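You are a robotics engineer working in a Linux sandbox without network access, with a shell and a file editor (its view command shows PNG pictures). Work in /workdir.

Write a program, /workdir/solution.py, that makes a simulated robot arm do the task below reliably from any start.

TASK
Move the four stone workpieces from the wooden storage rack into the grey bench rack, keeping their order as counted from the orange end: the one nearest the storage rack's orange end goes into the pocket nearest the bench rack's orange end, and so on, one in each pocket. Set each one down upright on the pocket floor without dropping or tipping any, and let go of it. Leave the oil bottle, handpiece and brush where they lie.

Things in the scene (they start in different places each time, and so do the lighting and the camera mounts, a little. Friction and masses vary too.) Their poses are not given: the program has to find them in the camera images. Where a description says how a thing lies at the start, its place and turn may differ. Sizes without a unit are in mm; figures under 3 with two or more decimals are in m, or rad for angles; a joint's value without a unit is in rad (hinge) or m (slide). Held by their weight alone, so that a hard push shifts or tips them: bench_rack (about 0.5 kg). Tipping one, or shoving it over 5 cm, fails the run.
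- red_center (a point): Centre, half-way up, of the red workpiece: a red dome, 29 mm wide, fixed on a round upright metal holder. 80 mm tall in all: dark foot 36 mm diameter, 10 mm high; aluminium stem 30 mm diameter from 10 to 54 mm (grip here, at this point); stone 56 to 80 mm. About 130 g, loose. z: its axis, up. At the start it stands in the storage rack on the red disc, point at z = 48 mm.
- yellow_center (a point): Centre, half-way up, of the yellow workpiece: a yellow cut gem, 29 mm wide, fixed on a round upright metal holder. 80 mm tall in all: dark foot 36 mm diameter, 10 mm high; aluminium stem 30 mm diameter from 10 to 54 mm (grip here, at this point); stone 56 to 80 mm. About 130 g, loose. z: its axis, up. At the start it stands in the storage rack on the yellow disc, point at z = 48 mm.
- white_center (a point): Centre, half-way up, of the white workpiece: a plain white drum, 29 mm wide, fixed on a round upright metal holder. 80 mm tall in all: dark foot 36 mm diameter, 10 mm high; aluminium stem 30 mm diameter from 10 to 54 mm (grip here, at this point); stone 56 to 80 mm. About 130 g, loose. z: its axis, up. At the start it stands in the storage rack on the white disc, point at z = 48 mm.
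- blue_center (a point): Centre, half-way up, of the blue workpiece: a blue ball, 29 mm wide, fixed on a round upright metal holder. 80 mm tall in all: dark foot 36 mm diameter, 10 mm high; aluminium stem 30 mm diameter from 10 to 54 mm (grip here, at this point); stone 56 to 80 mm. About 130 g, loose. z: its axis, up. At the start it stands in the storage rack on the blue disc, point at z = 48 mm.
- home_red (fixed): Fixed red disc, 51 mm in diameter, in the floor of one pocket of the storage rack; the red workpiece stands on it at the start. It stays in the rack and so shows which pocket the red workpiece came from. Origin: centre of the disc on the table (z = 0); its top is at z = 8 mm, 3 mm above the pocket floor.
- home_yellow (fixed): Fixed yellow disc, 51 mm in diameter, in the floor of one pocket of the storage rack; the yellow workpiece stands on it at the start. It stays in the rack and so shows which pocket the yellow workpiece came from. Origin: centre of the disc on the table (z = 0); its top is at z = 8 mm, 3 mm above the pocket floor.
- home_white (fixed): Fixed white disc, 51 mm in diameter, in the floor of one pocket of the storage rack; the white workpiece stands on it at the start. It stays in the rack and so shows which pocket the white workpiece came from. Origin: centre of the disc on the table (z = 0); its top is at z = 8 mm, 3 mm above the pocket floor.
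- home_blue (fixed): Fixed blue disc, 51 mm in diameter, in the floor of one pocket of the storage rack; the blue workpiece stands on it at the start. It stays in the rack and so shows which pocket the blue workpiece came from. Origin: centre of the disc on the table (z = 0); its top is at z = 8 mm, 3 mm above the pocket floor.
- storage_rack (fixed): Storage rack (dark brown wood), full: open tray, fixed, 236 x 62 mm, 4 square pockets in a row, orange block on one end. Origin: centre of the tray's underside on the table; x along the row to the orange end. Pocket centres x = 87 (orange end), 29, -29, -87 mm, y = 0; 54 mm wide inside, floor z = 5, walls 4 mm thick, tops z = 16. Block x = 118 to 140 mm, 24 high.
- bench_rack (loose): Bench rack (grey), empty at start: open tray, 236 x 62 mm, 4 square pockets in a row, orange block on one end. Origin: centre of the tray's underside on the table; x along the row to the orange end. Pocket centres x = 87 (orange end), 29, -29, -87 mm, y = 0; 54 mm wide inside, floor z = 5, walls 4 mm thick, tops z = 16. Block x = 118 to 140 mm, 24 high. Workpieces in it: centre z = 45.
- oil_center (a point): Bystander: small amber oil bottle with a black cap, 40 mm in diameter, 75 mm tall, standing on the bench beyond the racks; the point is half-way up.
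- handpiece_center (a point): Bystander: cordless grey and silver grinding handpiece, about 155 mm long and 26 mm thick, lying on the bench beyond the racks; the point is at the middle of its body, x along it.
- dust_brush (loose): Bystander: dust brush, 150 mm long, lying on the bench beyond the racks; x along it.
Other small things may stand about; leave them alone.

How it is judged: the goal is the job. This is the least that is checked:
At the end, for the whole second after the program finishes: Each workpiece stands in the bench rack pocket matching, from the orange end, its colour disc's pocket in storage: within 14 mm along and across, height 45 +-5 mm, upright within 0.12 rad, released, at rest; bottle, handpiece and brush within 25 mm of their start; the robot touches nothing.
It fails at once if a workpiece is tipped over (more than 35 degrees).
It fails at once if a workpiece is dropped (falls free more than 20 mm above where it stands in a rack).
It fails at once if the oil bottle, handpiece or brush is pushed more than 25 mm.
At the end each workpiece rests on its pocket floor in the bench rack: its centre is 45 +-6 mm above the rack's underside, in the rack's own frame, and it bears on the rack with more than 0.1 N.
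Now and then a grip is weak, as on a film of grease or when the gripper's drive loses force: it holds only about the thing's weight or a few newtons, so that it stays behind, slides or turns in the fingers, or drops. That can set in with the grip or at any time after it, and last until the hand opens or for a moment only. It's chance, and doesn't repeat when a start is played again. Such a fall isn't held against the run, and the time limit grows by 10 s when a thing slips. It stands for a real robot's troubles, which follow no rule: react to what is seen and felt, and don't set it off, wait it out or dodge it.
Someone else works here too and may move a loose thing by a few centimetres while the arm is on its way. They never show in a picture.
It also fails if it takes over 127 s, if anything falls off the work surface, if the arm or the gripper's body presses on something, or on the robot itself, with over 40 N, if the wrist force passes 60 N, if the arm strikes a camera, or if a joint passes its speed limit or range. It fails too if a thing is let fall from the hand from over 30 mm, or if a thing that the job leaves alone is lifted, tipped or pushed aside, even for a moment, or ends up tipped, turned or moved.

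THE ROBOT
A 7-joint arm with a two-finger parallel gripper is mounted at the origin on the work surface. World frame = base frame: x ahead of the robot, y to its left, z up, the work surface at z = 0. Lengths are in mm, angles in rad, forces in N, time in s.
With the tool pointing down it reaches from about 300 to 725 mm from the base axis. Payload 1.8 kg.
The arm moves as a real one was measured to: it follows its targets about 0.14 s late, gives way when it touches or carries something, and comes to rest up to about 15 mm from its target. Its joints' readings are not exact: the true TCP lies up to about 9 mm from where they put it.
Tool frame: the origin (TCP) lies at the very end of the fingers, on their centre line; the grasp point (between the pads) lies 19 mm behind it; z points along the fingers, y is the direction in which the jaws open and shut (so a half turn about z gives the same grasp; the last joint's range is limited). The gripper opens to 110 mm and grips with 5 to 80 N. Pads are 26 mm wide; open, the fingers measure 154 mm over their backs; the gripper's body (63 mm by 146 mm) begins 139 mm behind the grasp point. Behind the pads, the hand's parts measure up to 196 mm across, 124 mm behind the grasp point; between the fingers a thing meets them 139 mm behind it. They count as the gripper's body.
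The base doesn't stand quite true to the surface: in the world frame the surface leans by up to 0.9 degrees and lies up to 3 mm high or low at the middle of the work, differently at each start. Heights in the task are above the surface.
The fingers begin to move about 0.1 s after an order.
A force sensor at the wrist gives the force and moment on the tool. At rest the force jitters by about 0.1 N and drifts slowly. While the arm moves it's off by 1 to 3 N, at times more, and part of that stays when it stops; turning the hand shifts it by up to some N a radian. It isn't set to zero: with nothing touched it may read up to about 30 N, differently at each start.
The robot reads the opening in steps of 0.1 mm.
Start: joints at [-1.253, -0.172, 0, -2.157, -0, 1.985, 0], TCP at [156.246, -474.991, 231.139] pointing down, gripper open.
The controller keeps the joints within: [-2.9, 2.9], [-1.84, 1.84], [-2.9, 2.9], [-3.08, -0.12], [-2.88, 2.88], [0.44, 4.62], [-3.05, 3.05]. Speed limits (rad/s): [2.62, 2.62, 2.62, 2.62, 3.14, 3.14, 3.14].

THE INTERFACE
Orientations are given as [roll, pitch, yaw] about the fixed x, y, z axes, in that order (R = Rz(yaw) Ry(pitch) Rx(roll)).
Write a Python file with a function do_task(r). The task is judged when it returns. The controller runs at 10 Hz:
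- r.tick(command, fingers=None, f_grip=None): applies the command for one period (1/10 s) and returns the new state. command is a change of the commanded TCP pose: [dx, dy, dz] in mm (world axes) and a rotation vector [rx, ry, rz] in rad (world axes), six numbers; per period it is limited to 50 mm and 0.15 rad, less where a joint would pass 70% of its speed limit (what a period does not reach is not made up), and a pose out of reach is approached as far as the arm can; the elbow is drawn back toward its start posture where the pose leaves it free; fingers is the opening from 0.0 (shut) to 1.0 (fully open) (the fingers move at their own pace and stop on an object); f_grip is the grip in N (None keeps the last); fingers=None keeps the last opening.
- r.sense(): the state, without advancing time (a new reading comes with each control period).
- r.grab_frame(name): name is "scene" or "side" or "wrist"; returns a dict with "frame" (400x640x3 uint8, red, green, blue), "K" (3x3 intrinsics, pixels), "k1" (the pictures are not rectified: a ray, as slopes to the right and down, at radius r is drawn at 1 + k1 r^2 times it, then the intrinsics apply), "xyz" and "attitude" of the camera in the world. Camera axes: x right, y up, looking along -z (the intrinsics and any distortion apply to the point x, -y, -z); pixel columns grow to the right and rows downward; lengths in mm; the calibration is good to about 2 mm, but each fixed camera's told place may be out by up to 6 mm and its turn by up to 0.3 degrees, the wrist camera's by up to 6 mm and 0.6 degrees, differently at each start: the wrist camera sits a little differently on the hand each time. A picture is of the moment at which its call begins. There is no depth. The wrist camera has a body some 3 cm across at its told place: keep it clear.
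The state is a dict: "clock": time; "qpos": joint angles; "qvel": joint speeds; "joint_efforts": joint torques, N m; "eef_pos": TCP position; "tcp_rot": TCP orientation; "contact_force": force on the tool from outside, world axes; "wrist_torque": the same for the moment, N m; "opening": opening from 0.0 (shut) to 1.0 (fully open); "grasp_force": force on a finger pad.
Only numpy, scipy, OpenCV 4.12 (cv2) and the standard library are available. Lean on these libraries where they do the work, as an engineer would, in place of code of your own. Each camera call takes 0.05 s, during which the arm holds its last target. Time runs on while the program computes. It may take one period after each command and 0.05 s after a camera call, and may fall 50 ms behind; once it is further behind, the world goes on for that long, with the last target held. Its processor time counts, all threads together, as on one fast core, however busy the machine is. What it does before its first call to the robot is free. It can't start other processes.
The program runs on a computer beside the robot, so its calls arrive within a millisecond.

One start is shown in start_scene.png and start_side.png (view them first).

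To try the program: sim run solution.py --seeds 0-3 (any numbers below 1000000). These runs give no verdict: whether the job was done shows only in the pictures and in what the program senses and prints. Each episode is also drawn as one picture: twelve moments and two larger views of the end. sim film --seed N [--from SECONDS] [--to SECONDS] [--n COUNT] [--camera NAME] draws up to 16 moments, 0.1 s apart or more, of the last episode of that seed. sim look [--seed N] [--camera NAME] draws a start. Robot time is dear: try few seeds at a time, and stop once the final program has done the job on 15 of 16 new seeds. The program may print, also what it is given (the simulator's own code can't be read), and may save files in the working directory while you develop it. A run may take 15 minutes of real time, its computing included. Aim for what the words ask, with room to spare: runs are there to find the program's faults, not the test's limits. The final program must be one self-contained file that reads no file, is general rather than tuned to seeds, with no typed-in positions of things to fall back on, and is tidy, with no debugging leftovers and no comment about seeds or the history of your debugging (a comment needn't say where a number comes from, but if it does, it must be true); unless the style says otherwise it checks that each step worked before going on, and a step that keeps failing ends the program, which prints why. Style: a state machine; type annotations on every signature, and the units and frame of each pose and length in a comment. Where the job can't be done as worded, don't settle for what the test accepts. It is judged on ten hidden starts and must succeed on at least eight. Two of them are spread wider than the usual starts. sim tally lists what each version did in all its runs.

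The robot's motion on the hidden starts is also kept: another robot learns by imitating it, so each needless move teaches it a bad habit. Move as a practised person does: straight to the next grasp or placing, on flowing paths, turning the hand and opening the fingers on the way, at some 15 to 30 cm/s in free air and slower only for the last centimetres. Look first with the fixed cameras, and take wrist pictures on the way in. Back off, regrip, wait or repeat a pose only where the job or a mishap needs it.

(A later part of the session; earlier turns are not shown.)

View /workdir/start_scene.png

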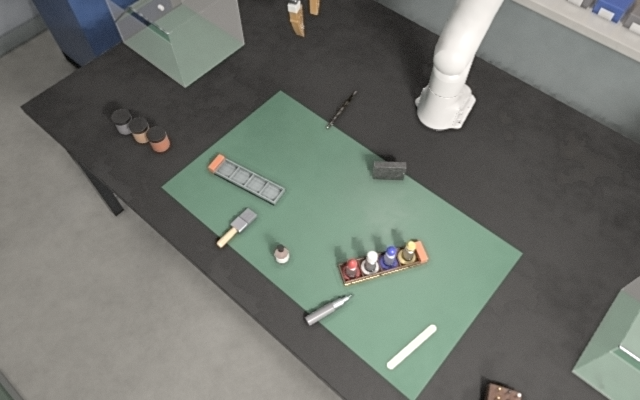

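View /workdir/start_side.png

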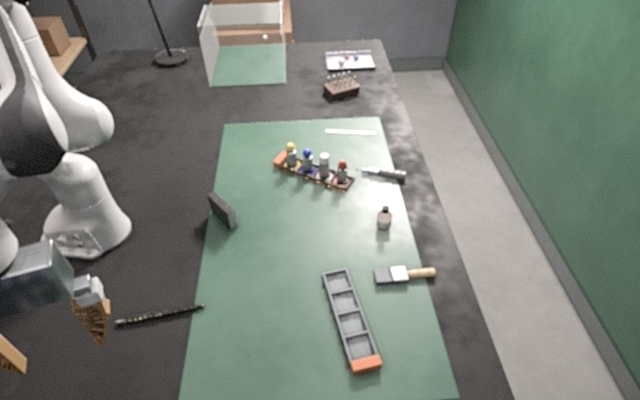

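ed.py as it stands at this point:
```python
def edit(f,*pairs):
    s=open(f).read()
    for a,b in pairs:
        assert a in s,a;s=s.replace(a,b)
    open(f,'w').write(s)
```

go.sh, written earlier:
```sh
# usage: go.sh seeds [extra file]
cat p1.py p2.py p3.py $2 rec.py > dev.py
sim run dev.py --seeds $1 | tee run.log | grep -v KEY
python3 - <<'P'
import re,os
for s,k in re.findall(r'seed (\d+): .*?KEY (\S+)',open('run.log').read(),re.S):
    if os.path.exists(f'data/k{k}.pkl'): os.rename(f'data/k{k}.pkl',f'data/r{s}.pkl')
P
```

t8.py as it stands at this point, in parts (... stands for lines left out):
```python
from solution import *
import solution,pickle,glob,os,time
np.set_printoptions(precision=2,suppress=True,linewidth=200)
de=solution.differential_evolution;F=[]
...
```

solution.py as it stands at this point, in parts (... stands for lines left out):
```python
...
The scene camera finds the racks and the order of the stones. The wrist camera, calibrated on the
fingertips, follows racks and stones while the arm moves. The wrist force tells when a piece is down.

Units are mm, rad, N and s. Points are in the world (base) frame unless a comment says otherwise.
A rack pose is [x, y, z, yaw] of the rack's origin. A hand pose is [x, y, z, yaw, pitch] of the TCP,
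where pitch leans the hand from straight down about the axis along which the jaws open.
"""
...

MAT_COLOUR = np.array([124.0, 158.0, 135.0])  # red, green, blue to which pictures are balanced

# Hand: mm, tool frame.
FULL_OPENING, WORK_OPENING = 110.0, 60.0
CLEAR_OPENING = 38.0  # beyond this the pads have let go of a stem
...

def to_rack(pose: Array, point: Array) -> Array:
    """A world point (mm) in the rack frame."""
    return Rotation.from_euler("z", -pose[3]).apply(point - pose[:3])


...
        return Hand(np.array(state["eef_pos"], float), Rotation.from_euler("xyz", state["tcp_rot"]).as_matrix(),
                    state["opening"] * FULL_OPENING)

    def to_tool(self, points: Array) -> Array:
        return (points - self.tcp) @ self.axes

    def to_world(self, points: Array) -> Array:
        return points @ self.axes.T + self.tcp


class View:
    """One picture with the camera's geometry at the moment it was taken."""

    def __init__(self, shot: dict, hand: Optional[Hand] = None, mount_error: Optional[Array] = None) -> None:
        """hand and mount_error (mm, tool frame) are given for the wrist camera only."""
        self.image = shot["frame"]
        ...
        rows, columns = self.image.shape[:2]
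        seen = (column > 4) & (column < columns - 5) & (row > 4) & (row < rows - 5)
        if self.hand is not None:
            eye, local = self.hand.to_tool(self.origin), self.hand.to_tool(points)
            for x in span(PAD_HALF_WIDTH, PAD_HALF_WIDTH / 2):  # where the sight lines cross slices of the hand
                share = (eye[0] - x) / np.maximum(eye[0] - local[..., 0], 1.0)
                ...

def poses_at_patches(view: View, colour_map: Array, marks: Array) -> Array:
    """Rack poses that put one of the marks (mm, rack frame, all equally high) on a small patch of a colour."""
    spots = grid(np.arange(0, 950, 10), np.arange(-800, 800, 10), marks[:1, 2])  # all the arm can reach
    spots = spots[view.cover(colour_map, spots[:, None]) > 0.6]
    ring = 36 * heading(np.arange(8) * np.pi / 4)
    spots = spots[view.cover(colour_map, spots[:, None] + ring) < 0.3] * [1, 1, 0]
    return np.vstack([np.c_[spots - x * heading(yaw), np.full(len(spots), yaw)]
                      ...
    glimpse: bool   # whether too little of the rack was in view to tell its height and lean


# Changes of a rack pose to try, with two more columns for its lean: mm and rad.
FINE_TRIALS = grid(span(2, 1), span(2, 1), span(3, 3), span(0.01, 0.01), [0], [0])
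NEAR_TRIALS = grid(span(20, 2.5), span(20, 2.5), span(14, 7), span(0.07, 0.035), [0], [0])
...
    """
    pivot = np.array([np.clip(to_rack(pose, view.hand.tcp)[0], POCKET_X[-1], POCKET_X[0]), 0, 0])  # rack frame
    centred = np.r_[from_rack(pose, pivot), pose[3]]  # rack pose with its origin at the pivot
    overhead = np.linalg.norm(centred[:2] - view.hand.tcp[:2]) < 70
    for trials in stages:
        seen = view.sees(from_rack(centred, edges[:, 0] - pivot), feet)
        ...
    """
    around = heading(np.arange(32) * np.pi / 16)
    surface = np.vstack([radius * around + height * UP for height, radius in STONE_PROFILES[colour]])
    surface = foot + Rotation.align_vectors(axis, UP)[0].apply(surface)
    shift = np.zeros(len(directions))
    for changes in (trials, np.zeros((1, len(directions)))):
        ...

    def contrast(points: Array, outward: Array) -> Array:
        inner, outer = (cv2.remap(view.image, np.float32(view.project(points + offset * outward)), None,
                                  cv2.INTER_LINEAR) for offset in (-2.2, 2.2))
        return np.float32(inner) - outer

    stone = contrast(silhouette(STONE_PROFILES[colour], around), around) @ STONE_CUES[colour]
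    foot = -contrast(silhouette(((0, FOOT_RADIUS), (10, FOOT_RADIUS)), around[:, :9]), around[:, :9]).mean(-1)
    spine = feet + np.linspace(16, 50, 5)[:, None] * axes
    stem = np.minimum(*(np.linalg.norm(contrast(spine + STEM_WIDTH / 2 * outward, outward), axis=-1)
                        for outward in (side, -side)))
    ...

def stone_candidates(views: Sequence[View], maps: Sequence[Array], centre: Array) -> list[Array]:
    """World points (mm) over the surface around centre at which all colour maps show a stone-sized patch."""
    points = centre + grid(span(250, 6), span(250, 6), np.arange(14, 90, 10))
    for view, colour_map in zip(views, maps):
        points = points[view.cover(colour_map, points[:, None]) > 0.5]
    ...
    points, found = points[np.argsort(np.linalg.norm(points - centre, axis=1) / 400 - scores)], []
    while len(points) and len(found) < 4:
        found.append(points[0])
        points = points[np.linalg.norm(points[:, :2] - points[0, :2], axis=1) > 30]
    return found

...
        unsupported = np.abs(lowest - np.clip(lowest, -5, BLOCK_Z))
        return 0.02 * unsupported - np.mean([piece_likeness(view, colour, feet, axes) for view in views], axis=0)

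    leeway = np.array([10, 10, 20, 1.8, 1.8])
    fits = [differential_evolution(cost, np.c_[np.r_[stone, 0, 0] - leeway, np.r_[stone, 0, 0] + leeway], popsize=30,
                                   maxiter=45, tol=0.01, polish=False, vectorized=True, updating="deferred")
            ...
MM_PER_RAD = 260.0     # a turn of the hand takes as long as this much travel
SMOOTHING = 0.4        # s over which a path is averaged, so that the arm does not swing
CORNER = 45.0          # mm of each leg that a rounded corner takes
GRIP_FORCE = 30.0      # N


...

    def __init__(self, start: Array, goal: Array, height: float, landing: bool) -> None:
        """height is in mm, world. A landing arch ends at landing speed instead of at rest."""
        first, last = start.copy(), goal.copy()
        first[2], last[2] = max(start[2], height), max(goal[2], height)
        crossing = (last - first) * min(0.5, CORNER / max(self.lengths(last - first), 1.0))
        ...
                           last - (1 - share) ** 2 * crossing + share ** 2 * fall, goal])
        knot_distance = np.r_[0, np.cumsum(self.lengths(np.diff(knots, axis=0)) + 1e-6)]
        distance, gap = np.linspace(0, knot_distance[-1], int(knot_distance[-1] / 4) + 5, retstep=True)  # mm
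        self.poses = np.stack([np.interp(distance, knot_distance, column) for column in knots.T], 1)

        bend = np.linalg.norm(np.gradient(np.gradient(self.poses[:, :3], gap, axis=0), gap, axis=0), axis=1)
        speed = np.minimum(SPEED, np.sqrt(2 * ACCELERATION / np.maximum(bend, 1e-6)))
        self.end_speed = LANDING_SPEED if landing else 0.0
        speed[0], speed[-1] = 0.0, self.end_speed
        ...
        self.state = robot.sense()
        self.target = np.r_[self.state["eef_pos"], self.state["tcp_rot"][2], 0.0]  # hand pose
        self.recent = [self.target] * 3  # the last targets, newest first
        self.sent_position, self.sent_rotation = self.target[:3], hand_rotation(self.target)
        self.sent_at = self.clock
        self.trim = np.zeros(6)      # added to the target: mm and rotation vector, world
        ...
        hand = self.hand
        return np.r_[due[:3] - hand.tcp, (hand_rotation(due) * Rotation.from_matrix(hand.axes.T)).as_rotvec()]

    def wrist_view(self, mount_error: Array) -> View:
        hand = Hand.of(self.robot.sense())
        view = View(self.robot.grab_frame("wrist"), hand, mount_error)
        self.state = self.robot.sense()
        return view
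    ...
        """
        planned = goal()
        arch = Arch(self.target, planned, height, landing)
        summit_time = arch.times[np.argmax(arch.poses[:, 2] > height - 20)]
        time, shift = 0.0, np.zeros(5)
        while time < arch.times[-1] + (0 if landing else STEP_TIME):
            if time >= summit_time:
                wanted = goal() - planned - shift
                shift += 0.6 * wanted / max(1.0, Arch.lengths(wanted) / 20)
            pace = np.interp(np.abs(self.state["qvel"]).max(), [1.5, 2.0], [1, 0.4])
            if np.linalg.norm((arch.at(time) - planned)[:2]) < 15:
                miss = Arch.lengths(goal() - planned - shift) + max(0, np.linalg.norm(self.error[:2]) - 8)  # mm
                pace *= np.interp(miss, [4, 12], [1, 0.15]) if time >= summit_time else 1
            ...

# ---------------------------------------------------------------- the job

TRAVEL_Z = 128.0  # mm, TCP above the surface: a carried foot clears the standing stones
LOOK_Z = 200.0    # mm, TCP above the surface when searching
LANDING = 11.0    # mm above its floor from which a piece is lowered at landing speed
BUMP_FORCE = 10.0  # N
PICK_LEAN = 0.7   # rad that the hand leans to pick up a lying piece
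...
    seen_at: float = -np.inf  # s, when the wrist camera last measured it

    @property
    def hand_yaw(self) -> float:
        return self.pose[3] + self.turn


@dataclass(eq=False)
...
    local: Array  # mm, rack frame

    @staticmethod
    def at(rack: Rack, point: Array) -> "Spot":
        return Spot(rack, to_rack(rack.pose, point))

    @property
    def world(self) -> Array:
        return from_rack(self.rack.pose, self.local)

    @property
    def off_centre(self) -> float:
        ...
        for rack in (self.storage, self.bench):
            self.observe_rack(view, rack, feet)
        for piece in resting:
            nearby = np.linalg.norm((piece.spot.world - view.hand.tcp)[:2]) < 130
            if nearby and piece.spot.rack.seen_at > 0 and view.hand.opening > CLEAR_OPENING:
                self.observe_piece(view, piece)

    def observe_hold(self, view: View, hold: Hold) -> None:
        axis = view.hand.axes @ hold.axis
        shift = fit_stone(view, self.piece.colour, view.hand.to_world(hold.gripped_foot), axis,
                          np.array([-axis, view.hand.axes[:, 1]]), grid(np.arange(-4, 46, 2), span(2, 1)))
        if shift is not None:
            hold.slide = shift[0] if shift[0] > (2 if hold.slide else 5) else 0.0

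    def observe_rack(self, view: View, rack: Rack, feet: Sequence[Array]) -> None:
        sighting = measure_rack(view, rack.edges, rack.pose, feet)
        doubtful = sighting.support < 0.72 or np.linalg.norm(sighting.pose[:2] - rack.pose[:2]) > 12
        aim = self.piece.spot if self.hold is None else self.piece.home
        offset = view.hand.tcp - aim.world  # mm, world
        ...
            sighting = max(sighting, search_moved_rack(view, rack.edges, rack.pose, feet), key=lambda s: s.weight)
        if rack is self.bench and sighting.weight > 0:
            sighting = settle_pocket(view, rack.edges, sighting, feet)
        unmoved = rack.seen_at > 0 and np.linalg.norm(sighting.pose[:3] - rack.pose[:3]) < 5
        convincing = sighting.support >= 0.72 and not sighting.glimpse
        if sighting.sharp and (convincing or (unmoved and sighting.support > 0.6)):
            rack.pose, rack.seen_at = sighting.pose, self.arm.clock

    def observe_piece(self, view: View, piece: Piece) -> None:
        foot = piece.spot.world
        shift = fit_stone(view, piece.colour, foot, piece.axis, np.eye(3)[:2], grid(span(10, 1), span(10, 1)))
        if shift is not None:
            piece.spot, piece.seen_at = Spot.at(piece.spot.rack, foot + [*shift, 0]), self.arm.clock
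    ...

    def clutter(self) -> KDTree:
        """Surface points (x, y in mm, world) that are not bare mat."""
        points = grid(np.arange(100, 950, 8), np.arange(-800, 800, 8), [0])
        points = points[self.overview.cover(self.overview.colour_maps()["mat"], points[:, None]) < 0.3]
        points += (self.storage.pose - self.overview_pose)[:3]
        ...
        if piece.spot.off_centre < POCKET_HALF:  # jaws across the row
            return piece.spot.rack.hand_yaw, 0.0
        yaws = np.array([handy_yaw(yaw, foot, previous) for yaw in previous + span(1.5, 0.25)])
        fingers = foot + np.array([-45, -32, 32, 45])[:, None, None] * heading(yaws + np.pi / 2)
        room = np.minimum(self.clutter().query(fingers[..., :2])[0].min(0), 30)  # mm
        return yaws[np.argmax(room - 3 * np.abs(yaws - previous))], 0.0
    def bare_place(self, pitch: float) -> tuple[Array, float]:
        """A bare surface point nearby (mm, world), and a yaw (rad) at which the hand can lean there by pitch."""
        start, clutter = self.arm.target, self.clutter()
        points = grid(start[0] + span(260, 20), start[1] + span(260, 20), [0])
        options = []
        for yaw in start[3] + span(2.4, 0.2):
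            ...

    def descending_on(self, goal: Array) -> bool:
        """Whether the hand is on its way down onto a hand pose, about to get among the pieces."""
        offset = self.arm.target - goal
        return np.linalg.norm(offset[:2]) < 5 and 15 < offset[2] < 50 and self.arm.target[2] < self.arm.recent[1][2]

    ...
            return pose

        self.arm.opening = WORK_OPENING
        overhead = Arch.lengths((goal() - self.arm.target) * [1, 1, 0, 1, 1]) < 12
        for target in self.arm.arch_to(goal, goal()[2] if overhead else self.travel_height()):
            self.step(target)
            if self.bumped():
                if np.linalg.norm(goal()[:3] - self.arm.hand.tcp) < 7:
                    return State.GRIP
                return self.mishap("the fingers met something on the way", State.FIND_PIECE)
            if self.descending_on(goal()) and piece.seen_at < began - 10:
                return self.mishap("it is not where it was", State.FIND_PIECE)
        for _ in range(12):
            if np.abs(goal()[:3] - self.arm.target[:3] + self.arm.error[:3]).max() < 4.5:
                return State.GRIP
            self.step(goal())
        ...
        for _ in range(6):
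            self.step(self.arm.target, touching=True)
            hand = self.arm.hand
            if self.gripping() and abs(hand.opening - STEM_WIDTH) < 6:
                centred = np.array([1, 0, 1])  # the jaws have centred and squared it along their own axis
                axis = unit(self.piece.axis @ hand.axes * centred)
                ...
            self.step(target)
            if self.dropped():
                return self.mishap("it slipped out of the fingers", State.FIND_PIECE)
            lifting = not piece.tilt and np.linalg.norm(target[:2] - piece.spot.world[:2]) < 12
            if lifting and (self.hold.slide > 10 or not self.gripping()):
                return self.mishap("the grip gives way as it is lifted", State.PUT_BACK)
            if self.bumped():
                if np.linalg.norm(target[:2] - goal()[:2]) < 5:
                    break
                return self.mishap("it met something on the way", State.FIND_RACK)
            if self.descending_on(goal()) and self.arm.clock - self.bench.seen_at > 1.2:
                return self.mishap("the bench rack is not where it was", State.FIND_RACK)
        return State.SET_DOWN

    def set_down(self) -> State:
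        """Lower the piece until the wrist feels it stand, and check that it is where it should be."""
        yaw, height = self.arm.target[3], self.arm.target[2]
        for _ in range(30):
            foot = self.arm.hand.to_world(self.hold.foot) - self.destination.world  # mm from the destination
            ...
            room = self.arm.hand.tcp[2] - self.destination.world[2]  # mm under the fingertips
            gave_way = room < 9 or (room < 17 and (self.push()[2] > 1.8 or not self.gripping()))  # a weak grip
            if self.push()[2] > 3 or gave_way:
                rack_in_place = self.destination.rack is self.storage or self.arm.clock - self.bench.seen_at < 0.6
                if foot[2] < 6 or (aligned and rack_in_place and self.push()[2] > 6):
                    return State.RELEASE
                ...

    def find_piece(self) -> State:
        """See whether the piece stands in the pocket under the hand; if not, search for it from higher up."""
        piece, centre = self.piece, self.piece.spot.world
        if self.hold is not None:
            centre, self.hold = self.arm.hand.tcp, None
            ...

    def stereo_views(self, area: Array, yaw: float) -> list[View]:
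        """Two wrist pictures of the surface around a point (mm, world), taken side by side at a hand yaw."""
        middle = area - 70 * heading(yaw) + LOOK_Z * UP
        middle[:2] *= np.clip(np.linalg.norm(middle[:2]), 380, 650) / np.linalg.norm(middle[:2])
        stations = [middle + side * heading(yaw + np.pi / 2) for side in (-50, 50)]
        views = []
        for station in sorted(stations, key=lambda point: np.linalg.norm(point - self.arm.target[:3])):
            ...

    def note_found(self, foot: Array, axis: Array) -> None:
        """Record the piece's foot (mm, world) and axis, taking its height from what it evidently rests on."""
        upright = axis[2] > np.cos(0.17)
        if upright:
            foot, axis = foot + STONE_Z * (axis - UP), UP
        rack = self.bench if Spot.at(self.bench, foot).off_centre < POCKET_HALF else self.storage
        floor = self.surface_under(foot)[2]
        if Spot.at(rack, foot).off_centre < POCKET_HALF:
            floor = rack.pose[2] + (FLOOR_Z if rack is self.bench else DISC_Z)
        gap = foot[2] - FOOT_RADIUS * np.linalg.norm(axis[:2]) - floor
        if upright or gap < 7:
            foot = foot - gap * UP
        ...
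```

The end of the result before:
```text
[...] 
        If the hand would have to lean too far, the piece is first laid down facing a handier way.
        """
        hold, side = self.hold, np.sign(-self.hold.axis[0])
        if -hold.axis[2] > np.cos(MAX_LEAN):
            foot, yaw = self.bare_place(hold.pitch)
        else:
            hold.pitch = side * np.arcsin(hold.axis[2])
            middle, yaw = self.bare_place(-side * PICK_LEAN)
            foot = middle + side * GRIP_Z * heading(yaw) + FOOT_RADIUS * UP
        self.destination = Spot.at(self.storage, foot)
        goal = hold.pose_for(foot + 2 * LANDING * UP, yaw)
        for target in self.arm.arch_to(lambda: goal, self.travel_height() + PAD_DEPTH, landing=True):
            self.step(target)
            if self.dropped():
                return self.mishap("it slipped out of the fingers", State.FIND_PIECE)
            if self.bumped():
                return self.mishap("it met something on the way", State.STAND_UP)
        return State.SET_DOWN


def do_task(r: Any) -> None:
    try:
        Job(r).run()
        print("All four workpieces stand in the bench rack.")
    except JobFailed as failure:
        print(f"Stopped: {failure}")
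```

```bash
cd /workdir; python3 - <<'E'
from ed import edit
def note(f,*pairs):
    L=open(f).read().split('\n')
    for key,c in pairs:
        hit=[i for i,l in enumerate(L) if key in l];assert hit,key
        for i in hit:
            if '  # ' not in L[i]: L[i]+='  # '+c
    open(f,'w').write('\n'.join(L))
edit('p1.py',("\nUnits are mm,","""
The states run SURVEY, then CHOOSE, REACH, GRIP, CARRY, SET_DOWN and RELEASE for each piece, then
WITHDRAW. Each checks its own result and otherwise hands over to a state that puts things right.

Units are mm,"""),
('''    return Rotation.from_euler("z", -pose[3])''','''    return Rotation.from_euler("z", -pose[3])'''),
("    def to_tool(self, points: Array) -> Array:\n","    def to_tool(self, points: Array) -> Array:\n        \"\"\"World points (mm) in the tool frame.\"\"\"\n"),
("    def to_world(self, points: Array) -> Array:\n","    def to_world(self, points: Array) -> Array:\n        \"\"\"Tool-frame points (mm) in the world.\"\"\"\n"),
("# all the arm can reach","# mm, world: all within reach"))
note('p1.py',("ring = 36 *","mm; a patch that fills this ring is too big"),("view.hand.tcp[:2]) < 70","mm"),("spine = feet","mm, world"),("points = centre + grid(","mm, world"),("leeway = np","mm and rad"),("for offset in (-2.2","mm to either side"),("axis=1) > 30]","mm"),("eye, local = ","mm, tool frame"),("surface = foot + Rot","mm, world"))
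edit('p2.py',("GRIP_FORCE = ","BASE_BERTH = 310.0     # mm from the base axis that a path keeps\nGRIP_FORCE = "),
("for column in knots.T], 1)\n","""for column in knots.T], 1)
        radius = np.linalg.norm(self.poses[:, :2], axis=1)  # mm from the base axis
        self.poses[:, :2] *= np.maximum(1, min(BASE_BERTH, radius[0], radius[-1]) / radius)[:, None]
"""),
("    def wrist_view(self, mount_error: Array) -> View:\n","    def wrist_view(self, mount_error: Array) -> View:\n        \"\"\"A wrist picture, corrected for the camera's mount_error (mm, tool frame).\"\"\"\n"))
note('p2.py',("first, last = start","hand poses at the two corners"),("self.sent_position, self.sent_rotation = self.target","mm, world"),("summit_time = ","s, within 20 mm of the top"),("time, shift = 0.0","s; change of the hand pose"),('pace = np.interp(np.abs(self.state',"from rad/s"),("planned)[:2]) < 15:","mm"),("Arch.lengths(wanted) / 20)","at most 12 mm per step"),("bend = np","1/mm"))
edit('p3.py',("seen_at < 0.6","seen_at < 1.5"),
("""TRAVEL_Z = 128.0  #""","TRAVEL_Z = 128.0   #"),("LOOK_Z = 200.0    #","LOOK_Z = 200.0     #"),("LANDING = 11.0    #","LANDING = 11.0     #"),("10.0  # N\n","10.0  # N that stop a move\n"),("0.7   # rad","0.7    # rad"),("1.1    # rad","1.1     # rad"),("6   # per","6    # per"),
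("    def observe_hold(self, view: View, hold: Hold) -> None:\n","    def observe_hold(self, view: View, hold: Hold) -> None:\n        \"\"\"Measure how far (mm) the held piece has slid along its axis; a few mm are taken for noise.\"\"\"\n"),
("feet: Sequence[Array]) -> None:\n","feet: Sequence[Array]) -> None:\n        \"\"\"Measure a rack, partly hidden by pieces on feet (mm, world); search further if it seems to have moved.\"\"\"\n"),
("    def observe_piece(self, view: View, piece: Piece) -> None:\n","    def observe_piece(self, view: View, piece: Piece) -> None:\n        \"\"\"Measure where a resting piece is, within 10 mm of its spot.\"\"\"\n"),
("""point: Array) -> "Spot":\n""","""point: Array) -> "Spot":\n        \"\"\"The spot at a point (mm, world).\"\"\"\n"""),
("    def world(self) -> Array:\n","    def world(self) -> Array:\n        \"\"\"mm, world.\"\"\"\n"),("    def hand_yaw(self) -> float:\n","    def hand_yaw(self) -> float:\n        \"\"\"rad, world.\"\"\"\n"),
("""hand pose, about to get among the pieces.\"\"\"""","""hand pose and 15 to 50 mm above it.\"\"\""""))
note('p3.py',("[:2]) < 130","mm"),("rack.pose[:2]) > 12","mm"),("rack.pose[:3]) < 5","mm"),("np.arange(100, 950, 8)","mm, world: all within reach"),("fingers = foot","mm, world"),("span(260, 20), [0])","mm, world"),("offset = self.arm.target - goal","mm, world"),("[1, 1, 0, 1, 1]) < 12","mm"),("hand.tcp) < 7:","mm"),("max() < 4.5:","mm"),("STEM_WIDTH) < 6:","mm"),("piece.spot.world[:2]) < 12","mm"),("goal()[:2]) < 5:","mm"),("began - 10:","s"),("seen_at > 1.2:","s"),("yaw, height = self.arm","rad and mm, world"),("piece, centre = self.piece","mm, world"),("middle = area -","mm, world: the camera is ahead of the TCP"),("for side in (-50, 50)]","mm, world"),("np.cos(0.17)","rad"),("floor = self.surface_under","mm, world"),("gap = foot[2]","mm under the foot's lowest point"))
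E
cat p1.py p2.py p3.py > solution.py; awk 'length>120{print FNR": "length}' solution.py; python3 -c "import solution"; sim run solution.py --seeds 1000-1005
```

```text
seed 1000: ran (31.65 s)
  peaks (forces smoothed over 0.04 s; joint_speed as a share of its limit): {'wrist_N': 9.54, 'joint_speed': 0.36}; upsets: ['bench_rack was moved 30 mm at 4.9 s']
  printed:
    All four workpieces stand in the bench rack.
seed 1001: ran (32.06 s, 0.06 s of it while the program computed)
  peaks (forces smoothed over 0.04 s; joint_speed as a share of its limit): {'wrist_N': 9.92, 'joint_speed': 0.59}; upsets: ['bench_rack was moved 31 mm at 6.3 s']
  printed:
    All four workpieces stand in the bench rack.
seed 1002: ran (30.82 s, 0.17 s of it while the program computed)
  peaks (forces smoothed over 0.04 s; joint_speed as a share of its limit): {'wrist_N': 7.07, 'joint_speed': 0.39}
  printed:
    All four workpieces stand in the bench rack.
seed 1003: ran (33.15 s)
  peaks (forces smoothed over 0.04 s; joint_speed as a share of its limit): {'wrist_N': 6.76, 'joint_speed': 0.26}; upsets: ['bench_rack was moved 34 mm at 5.5 s']
  printed:
    All four workpieces stand in the bench rack.
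seed 1004: ran (72.23 s, 0.68 s of it while the program computed)
  peaks (forces smoothed over 0.04 s; joint_speed as a share of its limit): {'wrist_N': 26.56, 'joint_speed': 0.47}; upsets: ['bench_rack was moved 32 mm at 6.7 s']
  printed:
    15.4 s, red piece: it does not get down to the floor
    17.3 s, red piece: it does not get down to the floor
    34.4 s, yellow piece: it was not seen standing in its pocket
    43.4 s, yellow piece: it does not sit well in its pocket
    66.1 s, blue piece: it does not sit well in its pocket
    All four workpieces stand in the bench rack.
seed 1005: ran (30.22 s, 0.07 s of it while the program computed)
  peaks (forces smoothed over 0.04 s; joint_speed as a share of its limit): {'wrist_N': 6.67, 'joint_speed': 0.45}
  printed:
    All four workpieces stand in the bench rack.
seed 1000 drawn, picture: /workdir/pics/film_91_1000.png
seed 1001 drawn, picture: /workdir/pics/film_91_1001.png
seed 1002 drawn, picture: /workdir/pics/film_91_1002.png
seed 1003 drawn, picture: /workdir/pics/film_91_1003.png
seed 1004 drawn, picture: /workdir/pics/film_91_1004.png
seed 1005 drawn, picture: /workdir/pics/film_91_1005.png
6 run
```

View /workdir/pics/film_91_1004.png

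```bash
cd /workdir; cat > stop.py <<'E'


_mh=Job.mishap
def _m(s,a,b): raise JobFailed(a)
Job.mishap=_m
E
sh go.sh 1004 stop.py; python3 - <<'E'
import pickle,numpy as np
np.set_printoptions(precision=2,suppress=True)
for l in pickle.load(open('data/r1004.pkl','rb'))[0]:
    if l.get('x') and l['clock']<16: print(round(l['clock'],1),l['tag'],l['eef_pos'].round(),l['P']['B'],l['x'])
E
```

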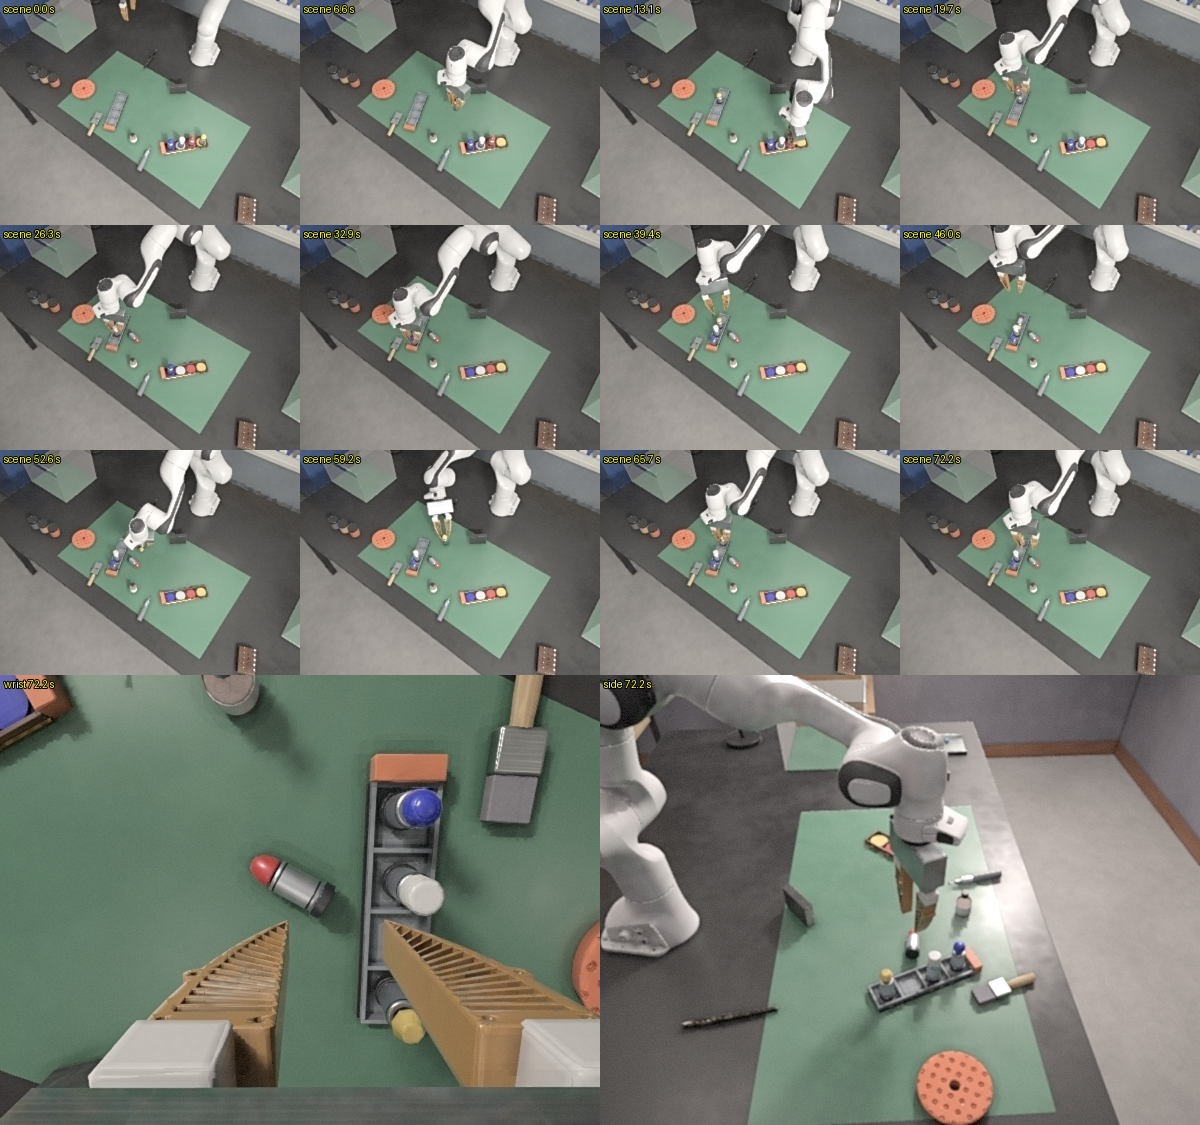

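```text
seed 1004: ran (33.32 s, 0.07 s of it while the program computed)
  peaks (forces smoothed over 0.04 s; joint_speed as a share of its limit): {'wrist_N': 6.16, 'joint_speed': 0.47}; upsets: ['bench_rack was moved 32 mm at 6.7 s']
  printed:
     9.0 release yellow hold [-2.6  0.  18.1] 0.0 foot [-1.1 -0.2 -1.7] push [-0.2  0.6  4.5]
     16.8 release red hold [ 0.2  0.  22.5] 0.0 foot [-1.1 -1.1 -1.3] push [-0.8  0.3  4.6]
     23.9 release white hold [ 1.6  0.  21.4] 0.0 foot [-1.8 -2.2  2. ] push [-1.4  0.2  7.8]
     30.7 release blue hold [ 0.1  0.  22.6] 0.0 foot [ 0.3  3.5 -3.6] push [-0.9  0.6  3.9]
    All four workpieces stand in the bench rack.
     end yellow [-1.8  0.3  0. ] True 17.9
     end red [-1.4  0.2  0. ] True 25.2
     end white [-2.8 -1.5 -0. ] True 31.9
     end blue [ 3.4  3.4 -0. ] True 31.9
seed 1004 drawn, picture: /workdir/pics/film_92_1004.png
1 run
0.8 reach [ 192. -411.  222.] [ 658.97 -183.65    0.      0.4 ] B 1.00/38 B 0.46/-6
1.1 reach [ 222. -348.  215.] [ 658.97 -183.65    0.      0.4 ] B 1.00/62 B 0.59/16
1.3 reach [ 252. -284.  205.] [ 653.96 -187.05   -2.79    0.39] B 1.00/75 B 1.00/43 B 0.63/26
1.6 reach [ 282. -222.  198.] [ 654.23 -187.09   -1.51    0.39] B 1.00/99 B 1.00/67 B 0.69/51
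1.8 reach [ 310. -157.  190.] [ 654.23 -187.09   -1.51    0.39] B 1.00/77 B 1.00/53 B 0.65/32
2.3 reach [361. -37. 176.] [ 654.23 -187.09   -1.51    0.39] S 0.82/59
2.5 reach [389.  22. 169.] [ 654.23 -187.09   -1.51    0.39] S 0.86/102
2.8 reach [419.  86. 164.] [ 654.23 -187.09   -1.51    0.39] S 0.88/135
3.0 reach [446. 147. 157.] [ 654.23 -187.09   -1.51    0.39] S 0.92/150
3.3 reach [477. 208. 151.] [ 654.23 -187.09   -1.51    0.39] S 0.93/143
3.5 reach [508. 272. 140.] [ 654.23 -187.09   -1.51    0.39] S 0.96/133 yNone
3.8 reach [525. 313. 111.] [ 654.23 -187.09   -1.51    0.39] S 0.95/124 y[-2.1  3.8]
4.0 reach [530. 327.  68.] [ 654.23 -187.09   -1.51    0.39] S 0.94/105 y[ 0.3 -1.1]
4.3 reach [531. 330.  38.] [ 654.23 -187.09   -1.51    0.39] S 0.96/101 y[-0.2  0. ]
4.5 grip [535. 329.  32.] [ 654.23 -187.09   -1.51    0.39] S 0.95/99 y[-0.1 -0.1]
4.8 carry [536. 328.  31.] [ 654.23 -187.09   -1.51    0.39] yNone
5.0 carry [536. 330.  36.] [ 654.23 -187.09   -1.51    0.39] yNone
5.3 carry [537. 328.  71.] [ 654.23 -187.09   -1.51    0.39] yNone
5.5 carry [541. 311. 115.] [ 654.23 -187.09   -1.51    0.39] yNone
5.8 carry [548. 263. 126.] [ 654.23 -187.09   -1.51    0.39] yNone
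6.0 carry [552. 188. 126.] [ 654.23 -187.09   -1.51    0.39] yNone
6.3 carry [555. 117. 129.] [ 654.23 -187.09   -1.51    0.39] yNone
6.5 carry [558.  47. 127.] [ 655.86 -186.87    1.27    0.38] yNone B 1.00/106 B 1.00/78 B 0.80/74
6.8 carry [561. -23. 127.] [ 679.09 -177.41   -0.25    0.38] yNone B 0.68/43 far 0.89/50 B 0.92/99 B 0.89/68 B 0.99/147
7.1 carry [566. -89. 134.] [ 678.79 -178.4    -0.55    0.38] yNone B 0.88/98 B 0.83/64 B 0.96/138
7.4 carry [ 586. -143.  134.] [ 624.8  -198.97    1.5     0.39] y[-0.2  0.2] B 0.83/81 B 0.77/55 B 0.94/104
7.6 carry [ 587. -199.  111.] [ 624.63 -198.93    1.6     0.39] y[ 0.1 -0. ] B 0.90/82 B 0.89/83 B 0.76/41
7.9 carry [ 575. -219.  101.] [ 624.6  -199.1    -2.22    0.38] yNone B 0.98/94 B 0.92/95 B 0.77/48
8.1 carry [ 557. -228.   82.] [ 624.27 -199.4    -0.1     0.39] y[0.3 0.1] B 0.98/92 B 0.99/96 B 0.79/59
8.4 carry [ 542. -229.   49.] [ 624.38 -199.3     0.37    0.39] y[0.1 0.2] B 0.96/82 B 0.97/84 B 0.93/76
8.6 set_down [ 544. -230.   29.] [ 624.39 -199.26    0.42    0.39] y[0.3 0.3] B 0.99/84 B 1.00/88 B 0.94/77
8.9 set_down [ 544. -231.   23.] [ 624.29 -199.18    0.2     0.39] y[0.1 0.2] B 0.98/82 B 1.00/88 B 0.97/74
9.1 release [ 545. -231.   22.] [ 624.19 -199.19    0.56    0.39] B 0.99/83 B 1.00/88 B 0.99/75
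9.4 reach [ 545. -232.   22.] [ 624.24 -199.21    0.66    0.39] B 0.94/87 B 1.00/88 B 0.93/78
9.6 reach [ 546. -232.   26.] [ 624.33 -199.29    0.47    0.39] B 0.98/95 B 1.00/88 B 0.92/84
9.9 reach [ 547. -232.   62.] [ 624.26 -199.44    0.09    0.39] B 0.96/97 B 0.98/88 B 0.81/71
10.1 reach [ 549. -220.  110.] [ 624.14 -199.3     0.1     0.39] B 0.99/112 B 1.00/100 B 0.65/44
10.4 reach [ 557. -174.  127.] [ 624.57 -198.85    1.54    0.39] B 0.96/124 B 0.94/107 B 0.76/63
10.6 reach [ 561. -100.  127.] [ 625.   -198.68    1.34    0.39] S 0.78/49 B 0.94/107 B 0.90/101 B 0.76/53
10.9 reach [561. -30. 130.] [ 625.09 -198.32    0.71    0.38] S 0.77/85 B 0.99/133 B 0.90/98 B 0.71/54
11.1 reach [561.  36. 131.] [ 625.25 -197.18    0.86    0.38] S 0.86/115 B 1.00/115 B 1.00/99 B 0.69/52
11.4 reach [559. 105. 131.] [ 625.25 -197.18    0.86    0.38] S 0.91/112
11.6 reach [566. 174. 132.] [ 625.25 -197.18    0.86    0.38] S 0.96/103 rNone
11.9 reach [570. 238. 128.] [ 625.25 -197.18    0.86    0.38] S 0.98/138 rNone
12.1 reach [570. 277. 108.] [ 625.25 -197.18    0.86    0.38] S 0.93/131 r[-0.5 -0.1]
12.4 reach [575. 286.  66.] [ 625.25 -197.18    0.86    0.38] S 0.93/116 r[-0.2 -0.8]
12.6 reach [577. 286.  39.] [ 625.25 -197.18    0.86    0.38] S 0.94/99 r[-0.3  0.1]
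12.9 grip [579. 286.  36.] [ 625.25 -197.18    0.86    0.38] S 0.96/102 r[-0. -0.]
13.1 carry [579. 286.  35.] [ 625.25 -197.18    0.86    0.38] rNone
13.4 carry [580. 285.  37.] [ 625.25 -197.18    0.86    0.38] rNone
13.6 carry [582. 281.  69.] [ 625.25 -197.18    0.86    0.38] r[1.1 0.8]
13.9 carry [585. 265. 117.] [ 625.25 -197.18    0.86    0.38] rNone
14.1 carry [590. 214. 126.] [ 625.25 -197.18    0.86    0.38] r[-0.7  0.4]
14.4 carry [591. 139. 125.] [ 625.25 -197.18    0.86    0.38] r[-0.4  0.5]
14.6 carry [591.  69. 130.] [ 625.26 -196.92    0.43    0.38] r[-0.6  0.6] B 1.00/105 B 1.00/91 B 0.72/47
14.9 carry [591.   0. 127.] [ 625.28 -197.16    1.65    0.38] r[-1.   0.4] B 0.97/138 B 0.85/89 B 0.63/37
15.1 carry [588. -70. 128.] [ 625.22 -198.14    1.49    0.39] r[-1.1  0.5] B 0.98/131 B 0.85/93 B 0.77/56
15.4 carry [ 588. -136.  132.] [ 624.87 -198.69    1.51    0.39] r[-1.2  0.3] B 0.95/109 B 0.87/89 B 0.74/43
15.6 carry [ 590. -188.  119.] [ 624.54 -198.94    1.7     0.39] r[0.1 0.1] B 0.97/102 B 0.86/74 B 0.76/40
15.9 carry [ 592. -210.   84.] [ 624.61 -198.81    0.99    0.39] r[0.1 0.5] B 0.91/80 B 0.89/78 B 0.74/37
```

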